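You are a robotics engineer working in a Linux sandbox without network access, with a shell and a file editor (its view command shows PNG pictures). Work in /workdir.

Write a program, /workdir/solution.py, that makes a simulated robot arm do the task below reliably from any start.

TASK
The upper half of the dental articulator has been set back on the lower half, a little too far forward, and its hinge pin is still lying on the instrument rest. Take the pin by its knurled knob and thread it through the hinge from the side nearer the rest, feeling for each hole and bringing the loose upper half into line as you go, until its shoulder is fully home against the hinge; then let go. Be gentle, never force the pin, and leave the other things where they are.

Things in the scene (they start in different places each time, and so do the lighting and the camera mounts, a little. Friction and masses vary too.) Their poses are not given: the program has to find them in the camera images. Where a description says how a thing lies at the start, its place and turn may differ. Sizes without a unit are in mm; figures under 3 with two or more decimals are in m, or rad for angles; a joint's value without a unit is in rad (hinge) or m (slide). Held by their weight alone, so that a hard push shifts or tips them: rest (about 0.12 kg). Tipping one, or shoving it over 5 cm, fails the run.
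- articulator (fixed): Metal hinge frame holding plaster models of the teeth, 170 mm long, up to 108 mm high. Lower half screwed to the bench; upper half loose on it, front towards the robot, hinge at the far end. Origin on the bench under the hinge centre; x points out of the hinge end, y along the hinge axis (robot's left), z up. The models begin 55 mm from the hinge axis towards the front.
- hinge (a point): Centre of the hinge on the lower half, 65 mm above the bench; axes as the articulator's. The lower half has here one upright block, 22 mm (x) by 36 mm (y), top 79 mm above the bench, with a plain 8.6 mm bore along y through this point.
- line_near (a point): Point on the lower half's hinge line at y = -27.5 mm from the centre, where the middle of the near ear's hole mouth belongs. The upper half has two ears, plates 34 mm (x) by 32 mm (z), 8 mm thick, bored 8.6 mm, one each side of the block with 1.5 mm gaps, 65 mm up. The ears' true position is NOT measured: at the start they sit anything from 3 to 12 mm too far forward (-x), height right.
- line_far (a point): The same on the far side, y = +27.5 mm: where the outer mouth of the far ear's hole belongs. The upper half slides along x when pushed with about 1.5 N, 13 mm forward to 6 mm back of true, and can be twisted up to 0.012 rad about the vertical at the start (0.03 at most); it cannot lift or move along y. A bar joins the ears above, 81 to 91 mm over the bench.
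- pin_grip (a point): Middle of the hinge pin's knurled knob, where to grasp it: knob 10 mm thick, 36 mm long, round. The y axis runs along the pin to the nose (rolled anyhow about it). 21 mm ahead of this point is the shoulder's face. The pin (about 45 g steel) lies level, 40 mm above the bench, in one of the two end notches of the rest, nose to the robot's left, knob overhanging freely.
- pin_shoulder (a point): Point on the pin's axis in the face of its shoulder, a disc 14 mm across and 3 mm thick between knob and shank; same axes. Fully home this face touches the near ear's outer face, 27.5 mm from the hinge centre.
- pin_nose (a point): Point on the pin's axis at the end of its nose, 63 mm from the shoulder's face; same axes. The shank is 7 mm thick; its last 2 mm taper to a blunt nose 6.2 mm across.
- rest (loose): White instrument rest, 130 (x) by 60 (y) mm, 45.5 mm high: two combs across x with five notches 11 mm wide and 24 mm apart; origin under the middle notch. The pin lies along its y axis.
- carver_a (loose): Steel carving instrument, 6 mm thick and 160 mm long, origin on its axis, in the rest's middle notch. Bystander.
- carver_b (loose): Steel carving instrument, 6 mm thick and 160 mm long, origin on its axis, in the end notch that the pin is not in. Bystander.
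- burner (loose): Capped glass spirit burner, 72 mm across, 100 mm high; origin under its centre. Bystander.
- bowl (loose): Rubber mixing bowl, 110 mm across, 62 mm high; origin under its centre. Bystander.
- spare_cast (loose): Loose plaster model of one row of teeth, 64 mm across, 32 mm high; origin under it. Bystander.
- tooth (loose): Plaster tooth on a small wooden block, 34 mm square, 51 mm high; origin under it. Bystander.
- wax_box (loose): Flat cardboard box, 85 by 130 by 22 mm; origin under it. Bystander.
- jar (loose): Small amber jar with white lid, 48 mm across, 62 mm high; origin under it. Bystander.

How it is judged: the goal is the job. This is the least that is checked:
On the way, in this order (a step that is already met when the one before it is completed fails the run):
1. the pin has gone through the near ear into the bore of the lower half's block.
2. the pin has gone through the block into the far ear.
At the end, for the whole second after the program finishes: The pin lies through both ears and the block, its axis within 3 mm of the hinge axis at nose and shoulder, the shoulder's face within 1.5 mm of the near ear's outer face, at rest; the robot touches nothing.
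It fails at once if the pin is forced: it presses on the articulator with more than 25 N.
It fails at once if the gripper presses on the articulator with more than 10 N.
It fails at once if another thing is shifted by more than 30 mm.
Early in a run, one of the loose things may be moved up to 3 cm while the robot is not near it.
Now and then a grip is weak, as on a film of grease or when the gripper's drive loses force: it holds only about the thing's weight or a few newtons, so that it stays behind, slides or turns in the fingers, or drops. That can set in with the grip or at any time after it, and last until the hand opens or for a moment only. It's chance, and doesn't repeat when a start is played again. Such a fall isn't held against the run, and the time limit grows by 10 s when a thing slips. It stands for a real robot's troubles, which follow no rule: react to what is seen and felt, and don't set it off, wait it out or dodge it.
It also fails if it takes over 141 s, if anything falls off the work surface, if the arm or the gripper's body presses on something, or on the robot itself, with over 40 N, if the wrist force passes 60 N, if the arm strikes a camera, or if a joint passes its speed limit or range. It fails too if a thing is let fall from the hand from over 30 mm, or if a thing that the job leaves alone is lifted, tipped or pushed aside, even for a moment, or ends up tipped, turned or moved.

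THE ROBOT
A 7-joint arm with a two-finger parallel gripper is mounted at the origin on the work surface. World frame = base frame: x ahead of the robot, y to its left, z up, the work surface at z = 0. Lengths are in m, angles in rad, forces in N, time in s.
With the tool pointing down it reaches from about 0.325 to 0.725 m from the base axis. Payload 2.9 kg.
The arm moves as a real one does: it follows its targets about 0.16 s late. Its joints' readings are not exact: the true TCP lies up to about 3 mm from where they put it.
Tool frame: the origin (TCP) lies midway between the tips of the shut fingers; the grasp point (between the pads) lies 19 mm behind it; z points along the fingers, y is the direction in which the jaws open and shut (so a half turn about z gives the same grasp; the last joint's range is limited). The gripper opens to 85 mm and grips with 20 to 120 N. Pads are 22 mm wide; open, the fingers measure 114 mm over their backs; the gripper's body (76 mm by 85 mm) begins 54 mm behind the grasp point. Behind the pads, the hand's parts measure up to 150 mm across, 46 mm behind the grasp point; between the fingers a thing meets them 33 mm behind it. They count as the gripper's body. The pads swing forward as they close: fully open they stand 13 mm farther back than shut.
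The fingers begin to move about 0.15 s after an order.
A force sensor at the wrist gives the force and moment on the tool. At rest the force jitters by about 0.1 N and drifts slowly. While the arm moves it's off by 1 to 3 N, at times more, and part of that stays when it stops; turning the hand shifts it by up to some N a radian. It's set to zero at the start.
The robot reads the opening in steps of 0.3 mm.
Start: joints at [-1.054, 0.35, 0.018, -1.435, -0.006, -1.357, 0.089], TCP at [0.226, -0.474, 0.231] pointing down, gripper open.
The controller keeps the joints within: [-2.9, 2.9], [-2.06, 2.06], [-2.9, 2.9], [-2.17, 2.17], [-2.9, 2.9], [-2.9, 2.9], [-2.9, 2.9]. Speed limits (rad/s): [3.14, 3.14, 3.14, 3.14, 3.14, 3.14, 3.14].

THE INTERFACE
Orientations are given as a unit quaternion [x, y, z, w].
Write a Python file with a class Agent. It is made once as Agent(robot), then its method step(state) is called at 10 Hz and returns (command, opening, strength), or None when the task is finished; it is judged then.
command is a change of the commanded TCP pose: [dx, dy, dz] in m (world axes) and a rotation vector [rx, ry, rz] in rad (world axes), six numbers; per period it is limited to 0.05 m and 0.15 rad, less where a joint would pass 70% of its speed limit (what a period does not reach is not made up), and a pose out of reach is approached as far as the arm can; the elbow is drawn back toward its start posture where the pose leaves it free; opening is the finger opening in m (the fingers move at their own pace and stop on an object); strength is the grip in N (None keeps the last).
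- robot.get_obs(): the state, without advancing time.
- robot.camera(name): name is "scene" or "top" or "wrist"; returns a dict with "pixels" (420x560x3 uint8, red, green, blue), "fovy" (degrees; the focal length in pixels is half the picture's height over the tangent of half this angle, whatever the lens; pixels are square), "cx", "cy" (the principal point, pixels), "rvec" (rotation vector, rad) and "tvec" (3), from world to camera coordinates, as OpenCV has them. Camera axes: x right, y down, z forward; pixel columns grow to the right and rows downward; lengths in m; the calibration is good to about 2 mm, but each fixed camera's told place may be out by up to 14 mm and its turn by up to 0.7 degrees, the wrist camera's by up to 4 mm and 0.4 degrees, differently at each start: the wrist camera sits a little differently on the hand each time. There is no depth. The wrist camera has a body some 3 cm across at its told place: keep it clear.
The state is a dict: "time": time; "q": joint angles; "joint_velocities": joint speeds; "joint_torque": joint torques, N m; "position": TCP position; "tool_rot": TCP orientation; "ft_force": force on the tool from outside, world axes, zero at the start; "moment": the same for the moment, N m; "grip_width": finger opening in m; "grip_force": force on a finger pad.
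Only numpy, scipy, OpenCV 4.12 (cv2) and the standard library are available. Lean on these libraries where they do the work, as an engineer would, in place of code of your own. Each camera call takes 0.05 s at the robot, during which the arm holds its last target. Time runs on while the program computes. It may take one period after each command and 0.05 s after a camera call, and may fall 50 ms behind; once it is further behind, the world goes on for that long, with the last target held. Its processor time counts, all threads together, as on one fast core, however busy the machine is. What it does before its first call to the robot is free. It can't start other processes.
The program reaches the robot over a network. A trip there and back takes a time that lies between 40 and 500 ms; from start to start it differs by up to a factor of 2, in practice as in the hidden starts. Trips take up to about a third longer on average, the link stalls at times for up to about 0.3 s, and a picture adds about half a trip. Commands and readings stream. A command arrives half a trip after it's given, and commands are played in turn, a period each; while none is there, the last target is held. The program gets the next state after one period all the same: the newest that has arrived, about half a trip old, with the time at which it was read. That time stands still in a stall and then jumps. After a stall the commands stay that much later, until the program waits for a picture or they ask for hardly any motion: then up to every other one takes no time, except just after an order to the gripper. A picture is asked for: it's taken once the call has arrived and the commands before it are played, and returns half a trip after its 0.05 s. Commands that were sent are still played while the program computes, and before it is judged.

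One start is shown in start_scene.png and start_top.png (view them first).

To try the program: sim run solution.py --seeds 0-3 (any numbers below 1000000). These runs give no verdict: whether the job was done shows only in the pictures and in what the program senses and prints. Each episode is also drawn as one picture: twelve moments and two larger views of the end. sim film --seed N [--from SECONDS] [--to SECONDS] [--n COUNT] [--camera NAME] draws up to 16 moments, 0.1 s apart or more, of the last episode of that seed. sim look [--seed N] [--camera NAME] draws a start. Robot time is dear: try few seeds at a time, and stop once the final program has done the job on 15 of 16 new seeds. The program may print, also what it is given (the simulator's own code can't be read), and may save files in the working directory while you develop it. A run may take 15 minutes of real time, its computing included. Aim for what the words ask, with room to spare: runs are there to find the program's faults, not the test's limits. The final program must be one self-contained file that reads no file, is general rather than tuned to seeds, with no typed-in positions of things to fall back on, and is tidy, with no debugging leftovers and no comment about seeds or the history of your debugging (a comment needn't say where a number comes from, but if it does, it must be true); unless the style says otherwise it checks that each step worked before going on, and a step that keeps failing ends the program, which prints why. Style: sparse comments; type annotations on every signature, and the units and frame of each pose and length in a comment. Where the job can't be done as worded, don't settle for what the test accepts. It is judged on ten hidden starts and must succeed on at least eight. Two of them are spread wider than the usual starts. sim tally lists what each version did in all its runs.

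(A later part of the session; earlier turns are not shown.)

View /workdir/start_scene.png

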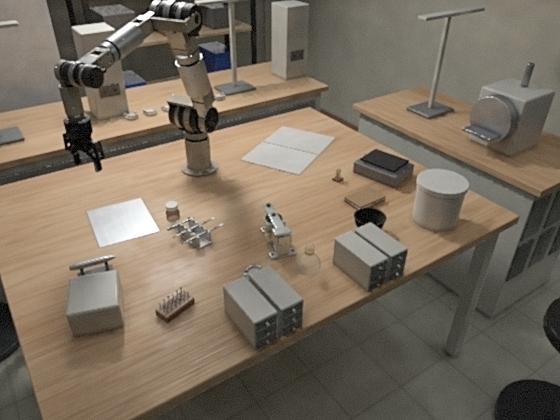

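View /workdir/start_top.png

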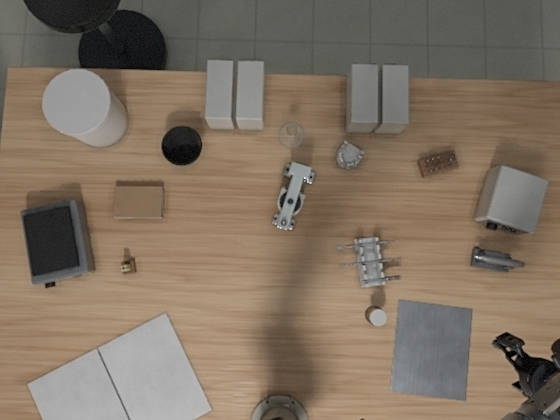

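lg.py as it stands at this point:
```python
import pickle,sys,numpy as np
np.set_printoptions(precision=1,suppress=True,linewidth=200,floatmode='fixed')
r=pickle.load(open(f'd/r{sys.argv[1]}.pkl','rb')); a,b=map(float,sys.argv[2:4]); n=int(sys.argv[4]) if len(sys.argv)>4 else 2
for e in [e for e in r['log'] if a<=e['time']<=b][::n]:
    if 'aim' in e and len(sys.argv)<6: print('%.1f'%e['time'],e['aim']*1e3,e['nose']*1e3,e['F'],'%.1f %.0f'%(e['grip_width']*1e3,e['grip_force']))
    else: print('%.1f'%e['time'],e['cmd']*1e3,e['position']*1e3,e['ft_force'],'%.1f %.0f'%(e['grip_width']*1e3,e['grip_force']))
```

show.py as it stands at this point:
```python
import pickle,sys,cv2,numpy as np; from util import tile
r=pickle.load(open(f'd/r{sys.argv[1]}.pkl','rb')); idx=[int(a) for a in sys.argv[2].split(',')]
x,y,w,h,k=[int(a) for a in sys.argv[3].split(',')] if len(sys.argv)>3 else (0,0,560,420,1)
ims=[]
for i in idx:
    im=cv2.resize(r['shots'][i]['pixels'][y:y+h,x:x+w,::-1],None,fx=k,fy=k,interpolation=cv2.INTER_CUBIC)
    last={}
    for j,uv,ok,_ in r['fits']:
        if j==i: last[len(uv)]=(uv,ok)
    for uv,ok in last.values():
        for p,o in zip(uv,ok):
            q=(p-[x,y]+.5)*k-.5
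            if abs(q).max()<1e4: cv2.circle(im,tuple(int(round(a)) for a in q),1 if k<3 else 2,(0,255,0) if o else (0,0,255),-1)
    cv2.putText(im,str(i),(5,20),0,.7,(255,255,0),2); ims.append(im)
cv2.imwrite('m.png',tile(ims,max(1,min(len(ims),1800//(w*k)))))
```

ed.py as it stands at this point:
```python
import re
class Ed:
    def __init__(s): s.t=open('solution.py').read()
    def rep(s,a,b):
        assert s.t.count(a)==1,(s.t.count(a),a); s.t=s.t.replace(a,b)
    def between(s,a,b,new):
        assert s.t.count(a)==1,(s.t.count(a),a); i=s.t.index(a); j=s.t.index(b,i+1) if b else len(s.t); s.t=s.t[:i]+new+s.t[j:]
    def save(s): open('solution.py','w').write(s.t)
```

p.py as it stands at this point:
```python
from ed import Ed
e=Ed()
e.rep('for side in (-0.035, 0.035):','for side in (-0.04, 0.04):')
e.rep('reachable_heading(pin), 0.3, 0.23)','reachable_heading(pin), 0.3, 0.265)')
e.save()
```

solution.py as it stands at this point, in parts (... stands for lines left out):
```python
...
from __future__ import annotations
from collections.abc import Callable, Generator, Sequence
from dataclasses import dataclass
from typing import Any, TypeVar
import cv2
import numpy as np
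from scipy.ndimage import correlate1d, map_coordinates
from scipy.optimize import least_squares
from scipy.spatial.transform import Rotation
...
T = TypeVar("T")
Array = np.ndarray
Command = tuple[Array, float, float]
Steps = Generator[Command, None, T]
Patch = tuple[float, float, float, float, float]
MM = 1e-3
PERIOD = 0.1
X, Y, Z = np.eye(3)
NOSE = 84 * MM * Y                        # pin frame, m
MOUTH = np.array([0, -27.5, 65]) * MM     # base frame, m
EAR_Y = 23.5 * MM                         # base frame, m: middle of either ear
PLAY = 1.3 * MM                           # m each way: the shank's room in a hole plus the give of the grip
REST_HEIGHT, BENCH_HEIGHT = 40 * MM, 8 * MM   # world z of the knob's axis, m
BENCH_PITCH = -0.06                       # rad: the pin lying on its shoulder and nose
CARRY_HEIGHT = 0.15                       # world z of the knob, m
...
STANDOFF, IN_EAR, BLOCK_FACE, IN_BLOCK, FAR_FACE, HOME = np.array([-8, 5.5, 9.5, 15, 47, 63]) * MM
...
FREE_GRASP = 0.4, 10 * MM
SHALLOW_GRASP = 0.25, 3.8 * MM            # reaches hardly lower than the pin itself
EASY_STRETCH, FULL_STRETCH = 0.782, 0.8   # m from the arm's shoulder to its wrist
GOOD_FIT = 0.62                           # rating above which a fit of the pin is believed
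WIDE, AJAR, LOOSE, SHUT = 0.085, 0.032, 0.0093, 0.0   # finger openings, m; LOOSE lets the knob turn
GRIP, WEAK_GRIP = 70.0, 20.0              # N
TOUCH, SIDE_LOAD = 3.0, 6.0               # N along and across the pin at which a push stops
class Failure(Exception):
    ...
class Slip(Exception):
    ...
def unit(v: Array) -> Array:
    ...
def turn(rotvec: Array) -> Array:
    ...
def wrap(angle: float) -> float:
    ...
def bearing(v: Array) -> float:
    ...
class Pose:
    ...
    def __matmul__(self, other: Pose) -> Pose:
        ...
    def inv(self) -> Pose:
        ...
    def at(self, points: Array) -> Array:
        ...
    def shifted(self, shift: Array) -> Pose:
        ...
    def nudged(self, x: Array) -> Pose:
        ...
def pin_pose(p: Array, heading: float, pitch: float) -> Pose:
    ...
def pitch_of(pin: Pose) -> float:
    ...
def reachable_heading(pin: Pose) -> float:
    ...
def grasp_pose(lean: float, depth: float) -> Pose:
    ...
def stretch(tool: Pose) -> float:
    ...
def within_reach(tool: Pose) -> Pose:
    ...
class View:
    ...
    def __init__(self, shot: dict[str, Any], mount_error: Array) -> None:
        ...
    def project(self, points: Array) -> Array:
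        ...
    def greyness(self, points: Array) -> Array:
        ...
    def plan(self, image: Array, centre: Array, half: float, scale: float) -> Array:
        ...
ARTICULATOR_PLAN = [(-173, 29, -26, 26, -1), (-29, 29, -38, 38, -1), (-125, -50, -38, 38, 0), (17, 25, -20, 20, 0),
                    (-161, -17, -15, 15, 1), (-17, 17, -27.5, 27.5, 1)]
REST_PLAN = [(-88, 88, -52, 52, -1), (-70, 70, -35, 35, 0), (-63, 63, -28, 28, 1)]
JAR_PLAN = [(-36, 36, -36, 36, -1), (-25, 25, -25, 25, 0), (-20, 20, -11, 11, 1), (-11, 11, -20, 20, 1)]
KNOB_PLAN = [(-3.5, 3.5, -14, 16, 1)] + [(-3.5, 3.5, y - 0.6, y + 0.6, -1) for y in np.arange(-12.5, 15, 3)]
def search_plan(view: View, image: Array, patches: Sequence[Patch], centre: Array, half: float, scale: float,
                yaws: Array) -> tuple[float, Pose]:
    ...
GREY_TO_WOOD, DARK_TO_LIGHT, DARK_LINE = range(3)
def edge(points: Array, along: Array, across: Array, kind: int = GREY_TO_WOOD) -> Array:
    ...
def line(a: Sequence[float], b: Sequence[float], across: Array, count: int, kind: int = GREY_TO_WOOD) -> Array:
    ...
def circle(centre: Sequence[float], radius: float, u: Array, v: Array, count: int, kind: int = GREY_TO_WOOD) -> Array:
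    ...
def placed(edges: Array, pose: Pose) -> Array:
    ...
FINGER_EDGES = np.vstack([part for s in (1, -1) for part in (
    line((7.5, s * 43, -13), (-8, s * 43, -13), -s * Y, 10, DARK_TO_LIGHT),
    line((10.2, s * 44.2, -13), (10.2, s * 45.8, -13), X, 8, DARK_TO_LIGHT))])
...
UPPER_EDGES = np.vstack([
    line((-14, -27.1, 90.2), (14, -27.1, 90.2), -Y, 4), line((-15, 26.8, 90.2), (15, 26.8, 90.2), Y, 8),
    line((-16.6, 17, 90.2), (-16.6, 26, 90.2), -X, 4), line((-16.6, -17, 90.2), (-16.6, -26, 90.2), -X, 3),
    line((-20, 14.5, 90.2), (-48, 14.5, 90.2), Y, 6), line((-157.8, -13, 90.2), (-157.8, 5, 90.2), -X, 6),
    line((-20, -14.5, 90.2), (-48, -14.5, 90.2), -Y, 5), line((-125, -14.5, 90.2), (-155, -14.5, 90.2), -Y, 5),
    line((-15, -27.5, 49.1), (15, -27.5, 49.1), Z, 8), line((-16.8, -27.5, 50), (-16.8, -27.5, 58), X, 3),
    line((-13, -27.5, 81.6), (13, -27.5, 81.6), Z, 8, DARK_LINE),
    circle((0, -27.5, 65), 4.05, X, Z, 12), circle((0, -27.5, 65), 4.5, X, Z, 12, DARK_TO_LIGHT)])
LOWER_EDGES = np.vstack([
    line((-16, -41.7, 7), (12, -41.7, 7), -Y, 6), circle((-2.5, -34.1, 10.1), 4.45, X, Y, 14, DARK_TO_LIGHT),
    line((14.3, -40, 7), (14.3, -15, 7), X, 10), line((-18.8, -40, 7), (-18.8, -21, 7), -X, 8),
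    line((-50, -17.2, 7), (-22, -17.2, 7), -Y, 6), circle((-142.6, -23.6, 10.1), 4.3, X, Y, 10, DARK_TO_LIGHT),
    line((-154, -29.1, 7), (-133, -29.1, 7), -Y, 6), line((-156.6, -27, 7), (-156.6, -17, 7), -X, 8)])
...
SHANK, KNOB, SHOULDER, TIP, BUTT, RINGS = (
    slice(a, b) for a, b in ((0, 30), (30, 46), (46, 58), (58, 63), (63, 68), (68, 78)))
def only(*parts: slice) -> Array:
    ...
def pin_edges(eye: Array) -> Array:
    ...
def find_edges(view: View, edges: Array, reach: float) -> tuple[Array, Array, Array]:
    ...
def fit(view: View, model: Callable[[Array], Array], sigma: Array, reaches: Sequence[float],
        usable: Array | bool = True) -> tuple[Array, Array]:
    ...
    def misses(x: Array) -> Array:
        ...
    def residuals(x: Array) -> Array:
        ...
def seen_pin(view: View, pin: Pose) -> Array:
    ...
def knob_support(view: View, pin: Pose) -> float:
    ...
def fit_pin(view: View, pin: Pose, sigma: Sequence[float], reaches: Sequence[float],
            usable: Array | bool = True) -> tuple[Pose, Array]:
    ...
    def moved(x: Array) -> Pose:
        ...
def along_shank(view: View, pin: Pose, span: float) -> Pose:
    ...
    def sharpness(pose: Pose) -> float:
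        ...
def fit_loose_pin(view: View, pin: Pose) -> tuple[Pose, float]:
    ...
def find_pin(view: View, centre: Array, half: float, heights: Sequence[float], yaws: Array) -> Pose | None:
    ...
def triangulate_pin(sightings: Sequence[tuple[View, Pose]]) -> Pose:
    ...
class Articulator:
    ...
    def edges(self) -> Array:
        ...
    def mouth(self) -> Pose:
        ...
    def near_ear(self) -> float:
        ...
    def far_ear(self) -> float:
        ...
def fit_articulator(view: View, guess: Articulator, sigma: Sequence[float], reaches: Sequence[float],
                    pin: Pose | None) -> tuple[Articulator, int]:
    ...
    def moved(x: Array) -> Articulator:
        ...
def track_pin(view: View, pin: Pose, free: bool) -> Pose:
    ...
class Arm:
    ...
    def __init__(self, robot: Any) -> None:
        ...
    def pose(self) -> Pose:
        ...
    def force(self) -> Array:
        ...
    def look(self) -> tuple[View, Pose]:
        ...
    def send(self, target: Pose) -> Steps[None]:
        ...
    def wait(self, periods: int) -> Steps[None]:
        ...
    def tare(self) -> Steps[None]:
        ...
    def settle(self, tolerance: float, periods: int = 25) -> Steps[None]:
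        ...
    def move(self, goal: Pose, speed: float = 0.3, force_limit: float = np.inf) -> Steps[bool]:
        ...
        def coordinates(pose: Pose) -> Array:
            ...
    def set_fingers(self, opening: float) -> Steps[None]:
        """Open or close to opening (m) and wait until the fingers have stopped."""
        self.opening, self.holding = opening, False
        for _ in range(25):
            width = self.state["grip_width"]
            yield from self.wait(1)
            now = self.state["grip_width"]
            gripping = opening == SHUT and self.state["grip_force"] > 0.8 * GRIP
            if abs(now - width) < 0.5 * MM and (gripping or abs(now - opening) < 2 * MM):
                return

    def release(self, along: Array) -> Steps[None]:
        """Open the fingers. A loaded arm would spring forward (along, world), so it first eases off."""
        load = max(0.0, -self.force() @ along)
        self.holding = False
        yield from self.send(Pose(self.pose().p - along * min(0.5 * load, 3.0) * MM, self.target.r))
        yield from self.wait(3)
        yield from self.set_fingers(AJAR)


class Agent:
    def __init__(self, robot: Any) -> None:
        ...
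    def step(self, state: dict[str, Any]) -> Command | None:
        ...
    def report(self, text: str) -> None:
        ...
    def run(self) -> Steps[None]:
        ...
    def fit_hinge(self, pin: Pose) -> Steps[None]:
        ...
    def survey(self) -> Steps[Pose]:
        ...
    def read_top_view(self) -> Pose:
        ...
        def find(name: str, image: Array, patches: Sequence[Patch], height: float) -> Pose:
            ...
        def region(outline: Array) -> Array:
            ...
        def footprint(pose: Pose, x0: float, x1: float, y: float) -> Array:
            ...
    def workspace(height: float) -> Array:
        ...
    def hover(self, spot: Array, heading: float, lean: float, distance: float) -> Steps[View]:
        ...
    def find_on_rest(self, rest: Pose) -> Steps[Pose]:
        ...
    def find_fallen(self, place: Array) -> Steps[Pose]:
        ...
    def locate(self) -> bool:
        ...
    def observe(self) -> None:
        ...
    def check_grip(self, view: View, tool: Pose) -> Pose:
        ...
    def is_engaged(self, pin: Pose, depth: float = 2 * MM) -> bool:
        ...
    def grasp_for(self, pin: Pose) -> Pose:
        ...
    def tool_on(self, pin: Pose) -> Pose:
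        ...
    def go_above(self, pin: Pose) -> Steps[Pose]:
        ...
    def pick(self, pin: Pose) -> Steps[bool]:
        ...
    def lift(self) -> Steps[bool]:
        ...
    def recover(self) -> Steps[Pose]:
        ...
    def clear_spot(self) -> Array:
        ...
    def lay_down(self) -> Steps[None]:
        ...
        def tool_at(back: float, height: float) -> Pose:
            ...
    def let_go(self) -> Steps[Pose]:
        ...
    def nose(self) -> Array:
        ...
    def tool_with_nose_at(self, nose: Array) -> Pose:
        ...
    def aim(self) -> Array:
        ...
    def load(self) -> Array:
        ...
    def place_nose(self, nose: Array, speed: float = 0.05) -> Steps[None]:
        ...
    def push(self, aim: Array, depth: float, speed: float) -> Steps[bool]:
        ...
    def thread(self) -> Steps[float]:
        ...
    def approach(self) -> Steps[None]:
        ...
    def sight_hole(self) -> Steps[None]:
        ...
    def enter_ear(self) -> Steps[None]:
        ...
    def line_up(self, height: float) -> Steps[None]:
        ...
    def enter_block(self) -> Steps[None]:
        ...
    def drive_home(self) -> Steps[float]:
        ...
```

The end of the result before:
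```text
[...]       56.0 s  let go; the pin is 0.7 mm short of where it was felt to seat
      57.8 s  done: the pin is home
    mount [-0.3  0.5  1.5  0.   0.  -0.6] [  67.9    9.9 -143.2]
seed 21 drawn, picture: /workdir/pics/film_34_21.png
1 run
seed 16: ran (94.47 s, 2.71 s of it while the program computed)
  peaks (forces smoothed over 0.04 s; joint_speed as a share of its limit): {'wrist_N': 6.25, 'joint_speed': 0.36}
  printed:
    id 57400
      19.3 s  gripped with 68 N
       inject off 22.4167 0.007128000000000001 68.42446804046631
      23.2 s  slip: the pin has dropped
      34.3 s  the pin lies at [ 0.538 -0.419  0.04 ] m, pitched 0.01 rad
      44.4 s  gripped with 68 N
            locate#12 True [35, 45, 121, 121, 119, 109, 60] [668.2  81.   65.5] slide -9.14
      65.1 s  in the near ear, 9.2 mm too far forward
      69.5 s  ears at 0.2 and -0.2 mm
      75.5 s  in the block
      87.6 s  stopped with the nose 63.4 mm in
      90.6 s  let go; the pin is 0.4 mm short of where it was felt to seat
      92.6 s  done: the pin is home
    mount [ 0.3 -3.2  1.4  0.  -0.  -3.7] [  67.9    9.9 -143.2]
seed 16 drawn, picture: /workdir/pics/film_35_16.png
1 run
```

```bash
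cd /workdir && python3 lg.py 59259 58 79 3; python3 show.py 59259 11,12,13,14,15 180,100,200,250,2
```

View /workdir/m.png

```text
58.1 [ 0.0 64.6 -0.0] [ 0.3 62.8 -0.1] [ 0.6  0.1 -0.2] 7.1 68
58.3 [ 0.0 65.2 -0.0] [-0.0 62.8 -0.5] [ 0.5 -0.3 -0.2] 7.1 68
58.7 [ 0.0 65.8 -0.0] [ 0.1 62.8 -0.5] [ 0.5 -0.6 -0.1] 7.1 68
59.0 [ 0.0 66.3 -0.0] [ 0.8 63.0 -0.5] [ 0.4 -2.8  0.4] 7.1 69
59.3 [ 0.0 63.3 -0.0] [ 0.6 63.0 -0.5] [ 0.0 -5.6 -0.4] 7.1 69
59.5 [ 0.0 63.4 -0.0] [ 0.6 63.1 -0.5] [ 0.3 -6.5 -0.4] 7.1 69
59.9 [ 0.0 63.1 -0.0] [ 0.4 63.1 -0.5] [ 0.7 -5.8 -0.4] 7.1 69
61.0 [ 0.1 60.1 -0.2] [ 0.3 63.1 -0.5] [ 0.9 -5.8 -0.6] 7.1 69
61.3 [ 0.1 60.1 -0.2] [ 0.3 63.1 -0.5] [ 0.9 -5.8 -0.5] 7.1 69
61.6 [ 0.1 60.1 -0.2] [-0.4 62.9 -0.0] [ 0.7 -1.7 -0.0] 7.1 69
61.9 [ 0.1 60.1 -0.2] [-0.1 61.8  1.1] [0.3 0.1 0.3] 14.3 0
62.1 [ 0.1 60.1 -0.2] [ 0.6 60.8  1.7] [0.3 0.1 0.3] 32.1 0
62.5 [ 0.1 60.1 -0.2] [ 0.5 61.1  0.5] [0.3 0.1 0.4] 32.1 0
62.8 [ 0.1 60.1 -0.2] [ 0.3 60.7 -0.0] [0.2 0.0 0.4] 32.1 0
64.0 [ 0.1 60.1 -0.2] [ 0.1 60.2 -0.3] [0.4 0.1 0.2] 32.1 0
64.2 [-0.2 60.4  5.7] [ 0.2 60.2 -0.3] [ 0.1 -0.0 -0.0] 32.1 0
64.6 [-0.7 60.7 14.2] [ 0.2 60.2 -0.3] [ 0.0  0.1 -0.1] 32.1 0
64.8 [-0.7 60.7 14.3] [-0.2 61.3  1.4] [0.1 0.2 0.2] 32.1 0
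65.1 [-0.7 60.7 11.6] [-0.5 63.5  9.9] [0.2 0.1 0.5] 32.1 0
65.5 [-0.7 60.7  8.4] [-0.5 55.8 13.9] [-0.3 -0.1  0.2] 32.1 0
65.7 [-0.7 60.7  7.0] [-1.1 62.6 13.6] [-0.5 -1.1 -0.4] 32.1 0
66.0 [-0.7 60.7  7.0] [ 0.5 60.6 11.1] [-0.2  0.0  0.2] 32.1 0
66.4 [-0.7 60.7  7.0] [ 0.0 61.0  8.0] [-0.1 -0.3  0.1] 32.1 0
66.6 [-0.7 60.7  7.0] [-0.4 61.1  7.2] [-0.2 -0.0  0.2] 32.1 0
67.0 [-0.7 60.7  7.0] [-0.6 60.8  7.0] [-0.3 -0.1  0.2] 32.1 0
67.2 [-0.7 60.7  7.0] [-0.6 60.6  6.9] [-0.1 -0.2  0.1] 32.1 0
67.6 [-0.7 60.7  7.0] [-0.6 60.6  6.9] [-0.2 -0.1  0.1] 32.1 0
67.8 [-0.7 60.7  7.0] [-0.5 60.6  7.0] [ 0.3 -0.2  1.3] 7.1 69
69.0 [-0.7 62.2 -1.2] [-0.5 61.6 -1.1] [ 0.1 -0.1  1.0] 7.1 69
69.3 [-0.7 62.8 -1.2] [-0.5 61.6 -1.1] [-0.0 -0.2  1.1] 7.1 69
69.6 [-0.7 63.4 -1.2] [-0.5 61.6 -1.1] [ 0.1 -0.1  1.0] 7.1 69
69.9 [-0.7 64.0 -1.1] [-0.4 61.7 -1.3] [ 0.2 -0.2  2.0] 7.1 69
70.2 [-0.7 64.6 -1.0] [-0.3 61.6 -1.3] [ 0.3 -0.4  2.6] 7.1 69
70.5 [-0.7 65.1 -0.9] [-0.5 62.5 -1.5] [ 0.4 -1.6  4.3] 7.1 69
70.8 [-0.7 62.9 -0.6] [-0.4 62.6 -1.7] [ 0.1 -3.4  6.0] 7.1 69
71.1 [-0.7 63.3 -0.5] [-1.0 64.2 -2.5] [ 0.9 -0.9 -0.4] 9.5 10
71.4 [-0.7 63.9 -0.5] [-1.2 65.2 -2.6] [ 0.9 -0.6  0.3] 9.5 8
71.7 [-0.7 64.5 -0.5] [-1.4 64.9 -2.2] [2.0 0.1 0.2] 9.5 8
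72.0 [-0.6 65.1 -0.5] [-1.5 64.8 -1.9] [ 2.4  0.2 -0.2] 9.5 8
72.2 [-0.6 65.7 -0.5] [-1.4 64.7 -1.6] [ 1.4 -0.1 -0.0] 9.5 8
72.6 [-0.6 66.3 -0.5] [-1.2 64.1 -0.8] [ 0.8  0.0 -0.1] 9.5 8
72.9 [-0.6 66.8 -0.5] [-1.1 63.9 -0.7] [ 0.7 -0.2 -0.1] 9.5 8
73.2 [-0.6 67.4 -0.5] [-1.0 64.6 -0.8] [0.4 0.0 0.1] 9.5 8
73.4 [-0.6 68.0 -0.5] [-0.5 65.3 -0.7] [-0.0 -0.6 -0.1] 9.5 8
73.8 [-0.6 68.6 -0.5] [-0.1 66.6 -0.4] [ 0.1 -0.6 -0.2] 9.5 8
74.1 [-0.6 69.0 -0.5] [ 0.2 67.4 -0.1] [-0.0 -0.7 -0.2] 9.5 8
75.2 [-0.4 62.7 -0.4] [-0.4 62.8 -0.4] [ 0.1 -0.3  0.1] 9.5 8
75.5 [-0.4 62.7 -0.4] [-0.5 62.9 -0.5] [ 0.1 -0.4  0.2] 9.5 8
75.8 [-0.4 62.7 -0.4] [-0.4 62.9 -0.5] [ 0.1 -0.3  0.3] 9.5 8
76.1 [-0.4 62.7 -0.4] [-0.5 63.0 -0.5] [-0.3  0.1 -0.2] 13.1 0
76.4 [-0.4 62.7 -0.4] [-0.5 63.3 -0.5] [-0.1  0.2  0.1] 32.1 0
76.7 [-0.4 62.3  0.5] [-0.5 63.4 -0.5] [-0.1  0.1 -0.0] 32.1 0
77.8 [-0.4 57.0 13.0] [-0.2 63.3 -0.1] [ 0.0  0.2 -0.2] 32.1 0
78.1 [-0.4 48.9 32.1] [-0.2 63.3 -0.1] [-0.1  0.1 -0.2] 32.1 0
78.4 [-0.4 43.6 44.7] [-1.2 62.5  2.5] [-0.2  0.5 -0.4] 32.1 0
78.7 [-0.4 43.2 45.6] [-0.6 57.3 19.2] [-0.5 -0.0  0.3] 32.1 0
```

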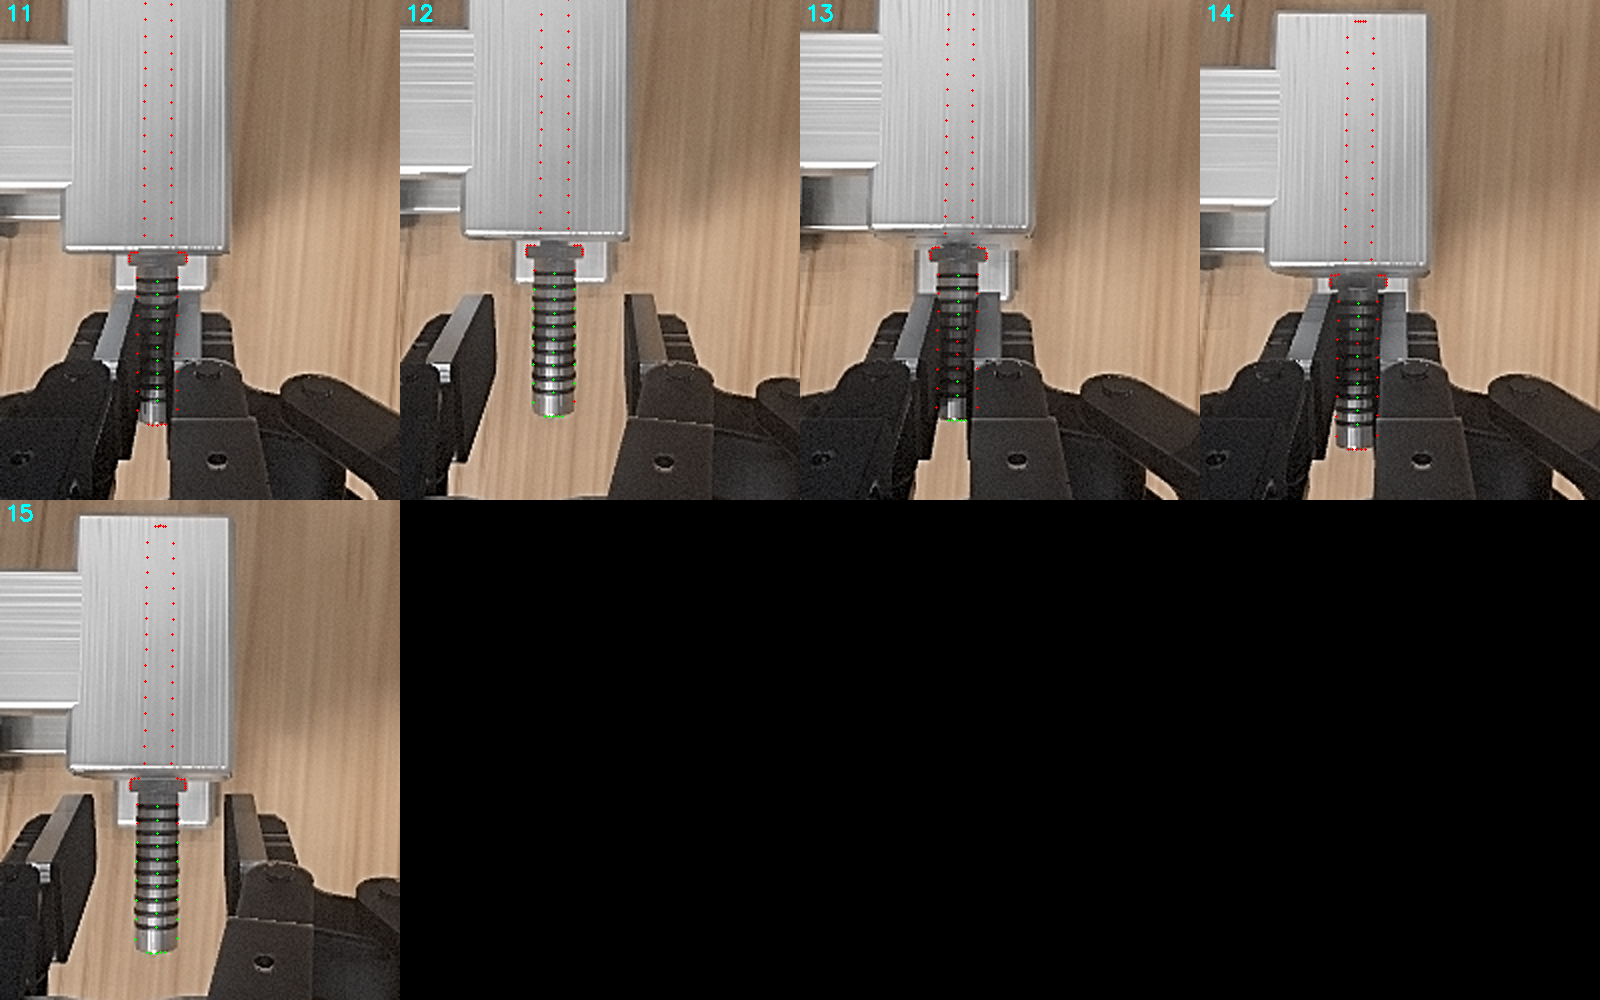

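```bash
cd /workdir && cat > t9.py <<'E'
import pickle,sys,numpy as np
np.set_printoptions(precision=1,suppress=True,linewidth=220,floatmode='fixed')
for k in sys.argv[1:]:
    L=[e for e in pickle.load(open(f'd/r{k}.pkl','rb'))['log'] if 'aim' in e]
    for i in range(1,len(L)):
        if L[i]['op']>0.02 and L[i-1]['op']==0 and L[i]['nose'][1]>.055:
            j=next(j for j in range(i,len(L)) if L[j]['grip_force']<1)
            print(k,'F %.1f seat %.1f aim %.1f'%(L[i-5]['F'][1],L[i-5]['nose'][1]*1e3,L[i]['aim'][1]*1e3),'\n  y',np.array([e['nose'][1]-L[i-5]['nose'][1] for e in L[j-6:j+8]])*1e3,'\n  F',np.array([e['F'][1] for e in L[j-6:j+8]]))
E
python3 t9.py 37673 59259 96545 57400 59658 36678 44356 23711 23605 23707 23710
```

```text
37673 F -6.0 seat 63.3 aim 60.3 
  y [-0.0 -0.0 -0.1 -0.2 -0.3 -0.3  1.5  1.7  0.7 -0.3 -1.0 -1.4 -1.6 -1.7] 
  F [-5.9 -4.6 -3.2 -0.9  0.2  0.3 -0.1  0.2  0.3  0.2  0.2  0.2  0.1  0.2]
59259 F -5.8 seat 63.1 aim 60.1 
  y [-0.0 -0.0 -0.1 -0.2 -0.3 -0.6 -1.3 -1.8 -2.1 -2.3 -2.4 -2.2 -2.0 -1.8] 
  F [-5.8 -5.4 -3.2 -1.7 -0.1  0.0  0.1  0.1  0.0  0.1  0.1  0.1  0.1  0.2]
59259 F -0.7 seat 67.4 aim 62.7 
  y [-4.6 -4.6 -4.6 -4.6 -4.6 -4.6 -4.5 -4.2 -4.2 -4.2 -4.1 -4.1 -4.1 -4.1] 
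  F [-0.4 -0.4 -0.3 -0.3 -0.4 -0.4  0.1  0.1  0.0  0.2  0.1  0.0  0.1  0.2]
96545 F -2.9 seat 62.9 aim 61.8 
  y [-0.0 -0.1 -0.1 -0.1 -0.0 -0.1  0.6  3.9  6.8  6.8  2.8  0.8 -0.5 -0.4] 
  F [-1.6 -1.8 -1.5 -1.6 -1.7 -1.7  0.1  0.5  0.1  0.8  0.4  0.3  0.1  0.1]
57400 F -5.5 seat 63.4 aim 60.8 
  y [-0.0 -0.1 -0.3 -0.2 -0.2 -0.2 -0.2 -0.8 -1.5 -2.3 -2.7 -2.7 -2.8 -2.8] 
  F [-4.6 -2.0 -0.2 -0.4 -0.3 -0.1 -0.3 -0.5 -0.3 -0.1 -0.2 -0.0 -0.2 -0.2]
59658 F -3.0 seat 63.1 aim 62.2 
  y [-0.1 -0.1 -0.1 -0.1 -0.1 -0.1  0.5  3.3  6.0  6.8  6.7  3.7  1.9  1.0] 
  F [-1.0 -1.3 -0.5 -0.6 -0.6 -0.6 -0.2 -0.1  0.3  0.2  0.2  0.3  0.2 -0.1]
36678 F -2.8 seat 63.3 aim 62.3 
  y [-0.1 -0.1 -0.1 -0.1 -0.2 -0.2  0.3  0.9  1.5  1.7  1.3  0.7  0.5  0.3] 
  F [-0.2 -0.3 -0.2 -0.1 -0.4  0.0 -0.2  0.1 -0.1 -0.2 -0.2 -0.1 -0.1 -0.0]
44356 F -3.7 seat 62.7 aim 60.9 
  y [ 0.0 -0.0 -0.0 -0.0 -0.0 -0.1  0.5 -0.2 -0.8 -1.2 -1.5 -1.5 -1.6 -1.5] 
  F [-3.4 -3.1 -2.7 -2.6 -2.4 -2.1 -0.3  0.3  0.2  0.2  0.2  0.1  0.1  0.1]
23711 F -6.1 seat 63.3 aim 60.4 
  y [ 0.0 -0.1 -0.2 -0.2 -0.2 -0.2 -0.2 -0.9 -2.3 -3.4 -3.9 -4.0 -3.8 -3.8] 
  F [-5.5 -1.9 -0.7 -0.8 -0.7 -0.7 -0.3 -0.3 -0.3 -0.4 -0.3 -0.2 -0.1 -0.2]
23605 F -1.5 seat 67.4 aim 62.6 
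  y [-0.3  0.0 -4.0 -4.0 -4.0 -4.0 -4.0 -4.0 -3.9 -4.0 -4.0 -4.0 -3.9 -1.1] 
  F [-1.4 -1.5 -1.6 -1.6 -1.5 -1.5 -1.4 -1.5 -1.5 -1.5 -1.6 -1.6 -1.5  0.8]
23707 F -4.8 seat 62.9 aim 61.6 
  y [-0.1 -0.1 -0.1 -0.1 -0.1 -0.2  0.2  0.3  0.2 -0.1 -0.2 -0.4 -0.7 -0.9] 
  F [-2.3 -2.4 -1.6 -1.1 -1.0 -0.7  0.3  0.5  0.1 -0.0  0.1  0.0  0.2  0.1]
23710 F -5.9 seat 63.4 aim 61.0 
  y [-0.0 -0.1 -0.1 -0.1 -0.2 -0.2 -0.1 -0.8 -1.4 -1.7 -1.7 -1.8 -2.4 -2.4] 
  F [-5.2 -5.2 -4.0 -2.6 -1.7  0.0 -0.0  0.2  0.1  0.2  0.1 -0.0  0.2  0.0]
```

```bash
cd /workdir && cat > p.py <<'E'
from ed import Ed
e=Ed()
e.rep('min(0.5 * load, 3.0)','min(0.7 * load, 2.2)')
e.rep('self.state["grip_force"] > 0.8 * GRIP','self.state["grip_force"] > 0.3')
e.save()
E
python3 p.py; awk 'length>120{print FILENAME":"FNR": "length}' solution.py; python3 -m pyflakes solution.py 2>&1 | head; python3 - <<'E'
import ast,re
t=open('solution.py').read(); m=ast.parse(t)
names={n.id for n in ast.walk(m) if isinstance(n,ast.Name) and isinstance(n.ctx,ast.Store)}|{n.name for n in ast.walk(m) if isinstance(n,(ast.FunctionDef,ast.ClassDef))}|{a.asname or a.name for n in ast.walk(m) if isinstance(n,(ast.Import,ast.ImportFrom)) for a in n.names}
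print([n for n in names if len(re.findall(r'\b'+re.escape(n)+r'\b',t))<2])
print([f.name for f in ast.walk(m) if isinstance(f,ast.FunctionDef) and (f.returns is None or any(a.annotation is None and a.arg!='self' for a in f.args.args))])
E
sed -n 28,62p solution.py; sed -n 478,500p solution.py; sed -n 570,625p solution.py
```

```text
['__matmul__', 'Agent', 'annotations']
[]
Patch = tuple[float, float, float, float, float]

MM = 1e-3
PERIOD = 0.1
X, Y, Z = np.eye(3)

NOSE = 84 * MM * Y                        # pin frame, m
MOUTH = np.array([0, -27.5, 65]) * MM     # base frame, m
EAR_Y = 23.5 * MM                         # base frame, m: middle of either ear
PLAY = 1.3 * MM                           # m each way: the shank's room in a hole plus the give of the grip
REST_HEIGHT, BENCH_HEIGHT = 40 * MM, 8 * MM   # world z of the knob's axis, m
BENCH_PITCH = -0.06                       # rad: the pin lying on its shoulder and nose
CARRY_HEIGHT = 0.15                       # world z of the knob, m

# Depths of the nose (mouth frame y, m).
STANDOFF, IN_EAR, BLOCK_FACE, IN_BLOCK, FAR_FACE, HOME = np.array([-8, 5.5, 9.5, 15, 47, 63]) * MM

# Grasps as (lean, depth) for grasp_pose. Leaning back lets the camera see the nose and the ear's face together.
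FREE_GRASP = 0.4, 10 * MM
SHALLOW_GRASP = 0.25, 3.8 * MM            # reaches hardly lower than the pin itself

EASY_STRETCH, FULL_STRETCH = 0.782, 0.8   # m from the arm's shoulder to its wrist

GOOD_FIT = 0.62                           # rating above which a fit of the pin is believed

WIDE, AJAR, LOOSE, SHUT = 0.085, 0.032, 0.0093, 0.0   # finger openings, m; LOOSE lets the knob turn
GRIP, WEAK_GRIP = 70.0, 20.0              # N
TOUCH, SIDE_LOAD = 3.0, 6.0               # N along and across the pin at which a push stops


class Failure(Exception):
    """A step cannot be completed."""


class Slip(Exception):
        self.state: dict[str, Any] = {}
        self.target = Pose(np.zeros(3), np.eye(3))
        self.mount = Pose(np.zeros(3), np.eye(3))     # camera in the tool frame, as told
        self.mount_error = np.zeros(6)                # see View
        self.force_zero = np.zeros(3)
        self.opening = WIDE
        self.holding = False

    def pose(self) -> Pose:
        return Pose(np.array(self.state["position"]), Rotation.from_quat(self.state["tool_rot"]).as_matrix())

    def force(self) -> Array:
        """Force on the tool since the last tare (N, world axes)."""
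        return self.state["ft_force"] - self.force_zero

    def look(self) -> tuple[View, Pose]:
        """A wrist picture and the tool's pose when it was taken."""
        view = View(self.robot.camera("wrist"), self.mount_error)
        self.state = self.robot.get_obs()
        idle = np.abs(self.state["joint_velocities"]).max() < 0.03 and np.linalg.norm(self.force()) < 3.0
        if idle and np.linalg.norm(self.pose().p - self.target.p) > 6 * MM:
            # The controller has dropped a motion that it could not make.
            self.target = self.pose()
class Agent:
    def __init__(self, robot: Any) -> None:
        self.robot = robot
        self.arm = Arm(robot)
        self.top: View
        self.articulator: Articulator
        self.measured = False                         # whether the wrist camera has seen the articulator
        self.jar_in_way = False                       # whether the jar stands where the hand must pass
        self.held = grasp_pose(*FREE_GRASP).inv()     # pin in the tool frame
        self.plan = self.run()

    def step(self, state: dict[str, Any]) -> Command | None:
        self.arm.state = state
        return next(self.plan, None)

    def report(self, text: str) -> None:
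        print(f"{self.arm.state['time']:6.1f} s  {text}")

    def run(self) -> Steps[None]:
        try:
            rest = yield from self.survey()
            pin = yield from self.find_on_rest(rest)
            yield from self.fit_hinge(pin)
            yield from self.arm.move(self.arm.target.nudged(np.r_[0, 0, -0.05, 0, 0, 0]), 0.08)
            yield from self.arm.settle(2 * MM)
            self.report("done: the pin is home")
        except Failure as failure:
            self.report(f"giving up: {failure}")

    def fit_hinge(self, pin: Pose) -> Steps[None]:
        """Pick pin (world) up, thread it and let go, starting over from wherever a slip leaves it."""
        allowed = 0.9 * MM
        for _ in range(8):
            try:
                if not self.is_engaged(pin):
                    pin = yield from self.go_above(pin)
                if not (yield from self.pick(pin)):
                    continue
                seat = yield from self.thread()
                pin = yield from self.let_go()
            except Slip as slip:
                self.report(f"slip: {slip}")
                pin = yield from self.recover()
                continue
            gap = seat - self.articulator.mouth().inv().at(pin.at(NOSE))[1]
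            self.report(f"let go; the pin is {gap / MM:.1f} mm short of where it was felt to seat")
            if gap < allowed:
                return
            # Part of this figure is only the hand springing back, which seating it again cannot remove.
            allowed = 1.2 * MM
        raise Failure("the pin keeps slipping or will not stay home")

    # Finding things

    def survey(self) -> Steps[Pose]:
        """Calibrate the wrist camera, find the articulator roughly, and return the rest (world)."""
```

```bash
cd /workdir && sed -i 's/# Part of this figure is only the hand springing back, which seating it again cannot remove./# Part of this figure is measuring error, which seating the pin again cannot remove./' solution.py; nproc
(for s in 100-101 102-103 104-105 106-107; do sim run solution.py --seeds $s > v$s.txt 2>&1 & done; wait); cat v10[0-7]-*.txt
```

```text
4
seed 100: ran (62.89 s, 1.12 s of it while the program computed)
  peaks (forces smoothed over 0.04 s; joint_speed as a share of its limit): {'wrist_N': 7.15, 'joint_speed': 0.33}
  printed:
      16.2 s  gripped with 68 N
      35.6 s  in the near ear, 3.9 mm too far forward
      39.1 s  ears at -0.1 and 0.0 mm
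      45.0 s  in the block
      56.5 s  stopped with the nose 63.3 mm in
      59.2 s  let go; the pin is 0.6 mm short of where it was felt to seat
      61.1 s  done: the pin is home
seed 101: ran (67.41 s, 1.17 s of it while the program computed)
  peaks (forces smoothed over 0.04 s; joint_speed as a share of its limit): {'wrist_N': 6.43, 'joint_speed': 0.34}
  printed:
      17.5 s  gripped with 68 N
      38.1 s  in the near ear, 8.9 mm too far forward
      42.1 s  ears at -0.2 and -0.1 mm
      48.2 s  in the block
      60.2 s  stopped with the nose 63.2 mm in
      63.2 s  let go; the pin is 0.6 mm short of where it was felt to seat
      65.6 s  done: the pin is home
seed 100 drawn, picture: /workdir/pics/film_43_100.png
seed 101 drawn, picture: /workdir/pics/film_43_101.png
2 run
seed 102: ran (81.64 s, 1.15 s of it while the program computed)
  peaks (forces smoothed over 0.04 s; joint_speed as a share of its limit): {'wrist_N': 7.46, 'joint_speed': 0.32}
  printed:
      18.5 s  gripped with 68 N
      39.0 s  in the near ear, 10.8 mm too far forward
      44.2 s  ears at 0.5 and 0.0 mm
      50.5 s  in the block
      63.0 s  stopped with the nose 63.3 mm in
      65.6 s  let go; the pin is 1.7 mm short of where it was felt to seat
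      70.8 s  gripped with 69 N
      74.4 s  stopped with the nose 63.3 mm in
      77.7 s  let go; the pin is 0.4 mm short of where it was felt to seat
      79.8 s  done: the pin is home
seed 103: ran (63.61 s, 1.22 s of it while the program computed)
  peaks (forces smoothed over 0.04 s; joint_speed as a share of its limit): {'wrist_N': 6.1, 'joint_speed': 0.36}
  printed:
      16.6 s  gripped with 69 N
      35.4 s  in the near ear, 11.5 mm too far forward
      40.1 s  ears at 0.4 and -0.0 mm
      46.2 s  in the block
      57.0 s  stopped with the nose 62.8 mm in
      60.0 s  let go; the pin is 0.5 mm short of where it was felt to seat
      61.9 s  done: the pin is home
seed 102 drawn, picture: /workdir/pics/film_41_102.png
seed 103 drawn, picture: /workdir/pics/film_41_103.png
2 run
seed 104: ran (62.18 s, 1.18 s of it while the program computed)
  peaks (forces smoothed over 0.04 s; joint_speed as a share of its limit): {'wrist_N': 6.6, 'joint_speed': 0.35}
  printed:
      17.5 s  gripped with 69 N
      35.3 s  in the near ear, 9.5 mm too far forward
      39.3 s  ears at 0.7 and 0.5 mm
      45.0 s  in the block
      56.3 s  stopped with the nose 63.8 mm in
      58.8 s  let go; the pin is 0.3 mm short of where it was felt to seat
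      60.5 s  done: the pin is home
seed 105: ran (60.17 s, 1.15 s of it while the program computed)
  peaks (forces smoothed over 0.04 s; joint_speed as a share of its limit): {'wrist_N': 5.75, 'joint_speed': 0.33}
  printed:
      15.6 s  gripped with 68 N
      34.1 s  in the near ear, 6.7 mm too far forward
      37.3 s  ears at 0.4 and -0.1 mm
      42.9 s  in the block
      54.1 s  stopped with the nose 63.0 mm in
      56.7 s  let go; the pin is 0.6 mm short of where it was felt to seat
      58.5 s  done: the pin is home
seed 104 drawn, picture: /workdir/pics/film_40_104.png
seed 105 drawn, picture: /workdir/pics/film_40_105.png
2 run
seed 106: ran (59.56 s, 1.18 s of it while the program computed)
  peaks (forces smoothed over 0.04 s; joint_speed as a share of its limit): {'wrist_N': 6.38, 'joint_speed': 0.31}
  printed:
      15.4 s  gripped with 69 N
      34.3 s  in the near ear, 4.8 mm too far forward
      37.8 s  ears at 0.6 and 0.0 mm
      43.6 s  in the block
      54.1 s  stopped with the nose 63.0 mm in
      56.2 s  let go; the pin is 0.5 mm short of where it was felt to seat
      57.9 s  done: the pin is home
seed 107: ran (29.77 s, 0.9 s of it while the program computed)
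  peaks (forces smoothed over 0.04 s; joint_speed as a share of its limit): {'wrist_N': 39.16, 'joint_speed': 0.36}
  printed:
      16.1 s  gripped with 69 N
      28.0 s  giving up: the hand has met something beside the hinge
seed 106 drawn, picture: /workdir/pics/film_38_106.png
seed 107 drawn, picture: /workdir/pics/film_38_107.png
2 run
```

View /workdir/pics/film_38_107.png

```bash
cd /workdir && sim tally | tail -3
```

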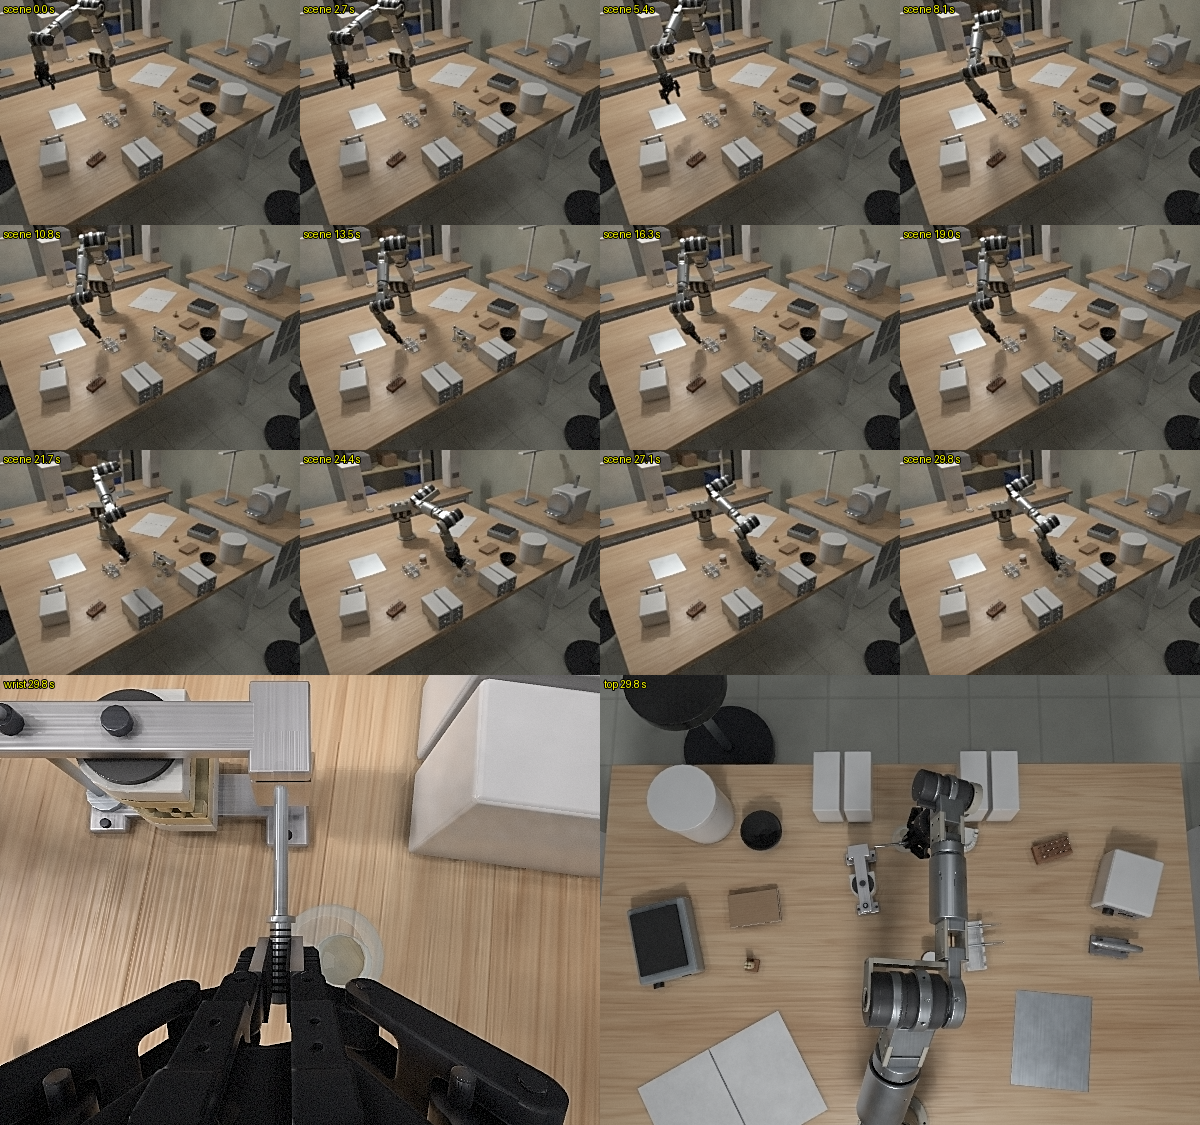

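```text
version 22, dev.py: 2 runs, on seeds 35,68; peak wrist force 9 N, highest fall 0 mm, largest shift of a thing to be left alone 0 mm
version 23, dev_16.py: 1 runs, on seeds 16; peak wrist force 6 N, highest fall 3 mm, largest shift of a thing to be left alone 0 mm
version 24, solution.py as it stands: 8 runs, on seeds 100-107; peak wrist force 39 N, highest fall 0 mm, largest shift of a thing to be left alone 7 mm
```

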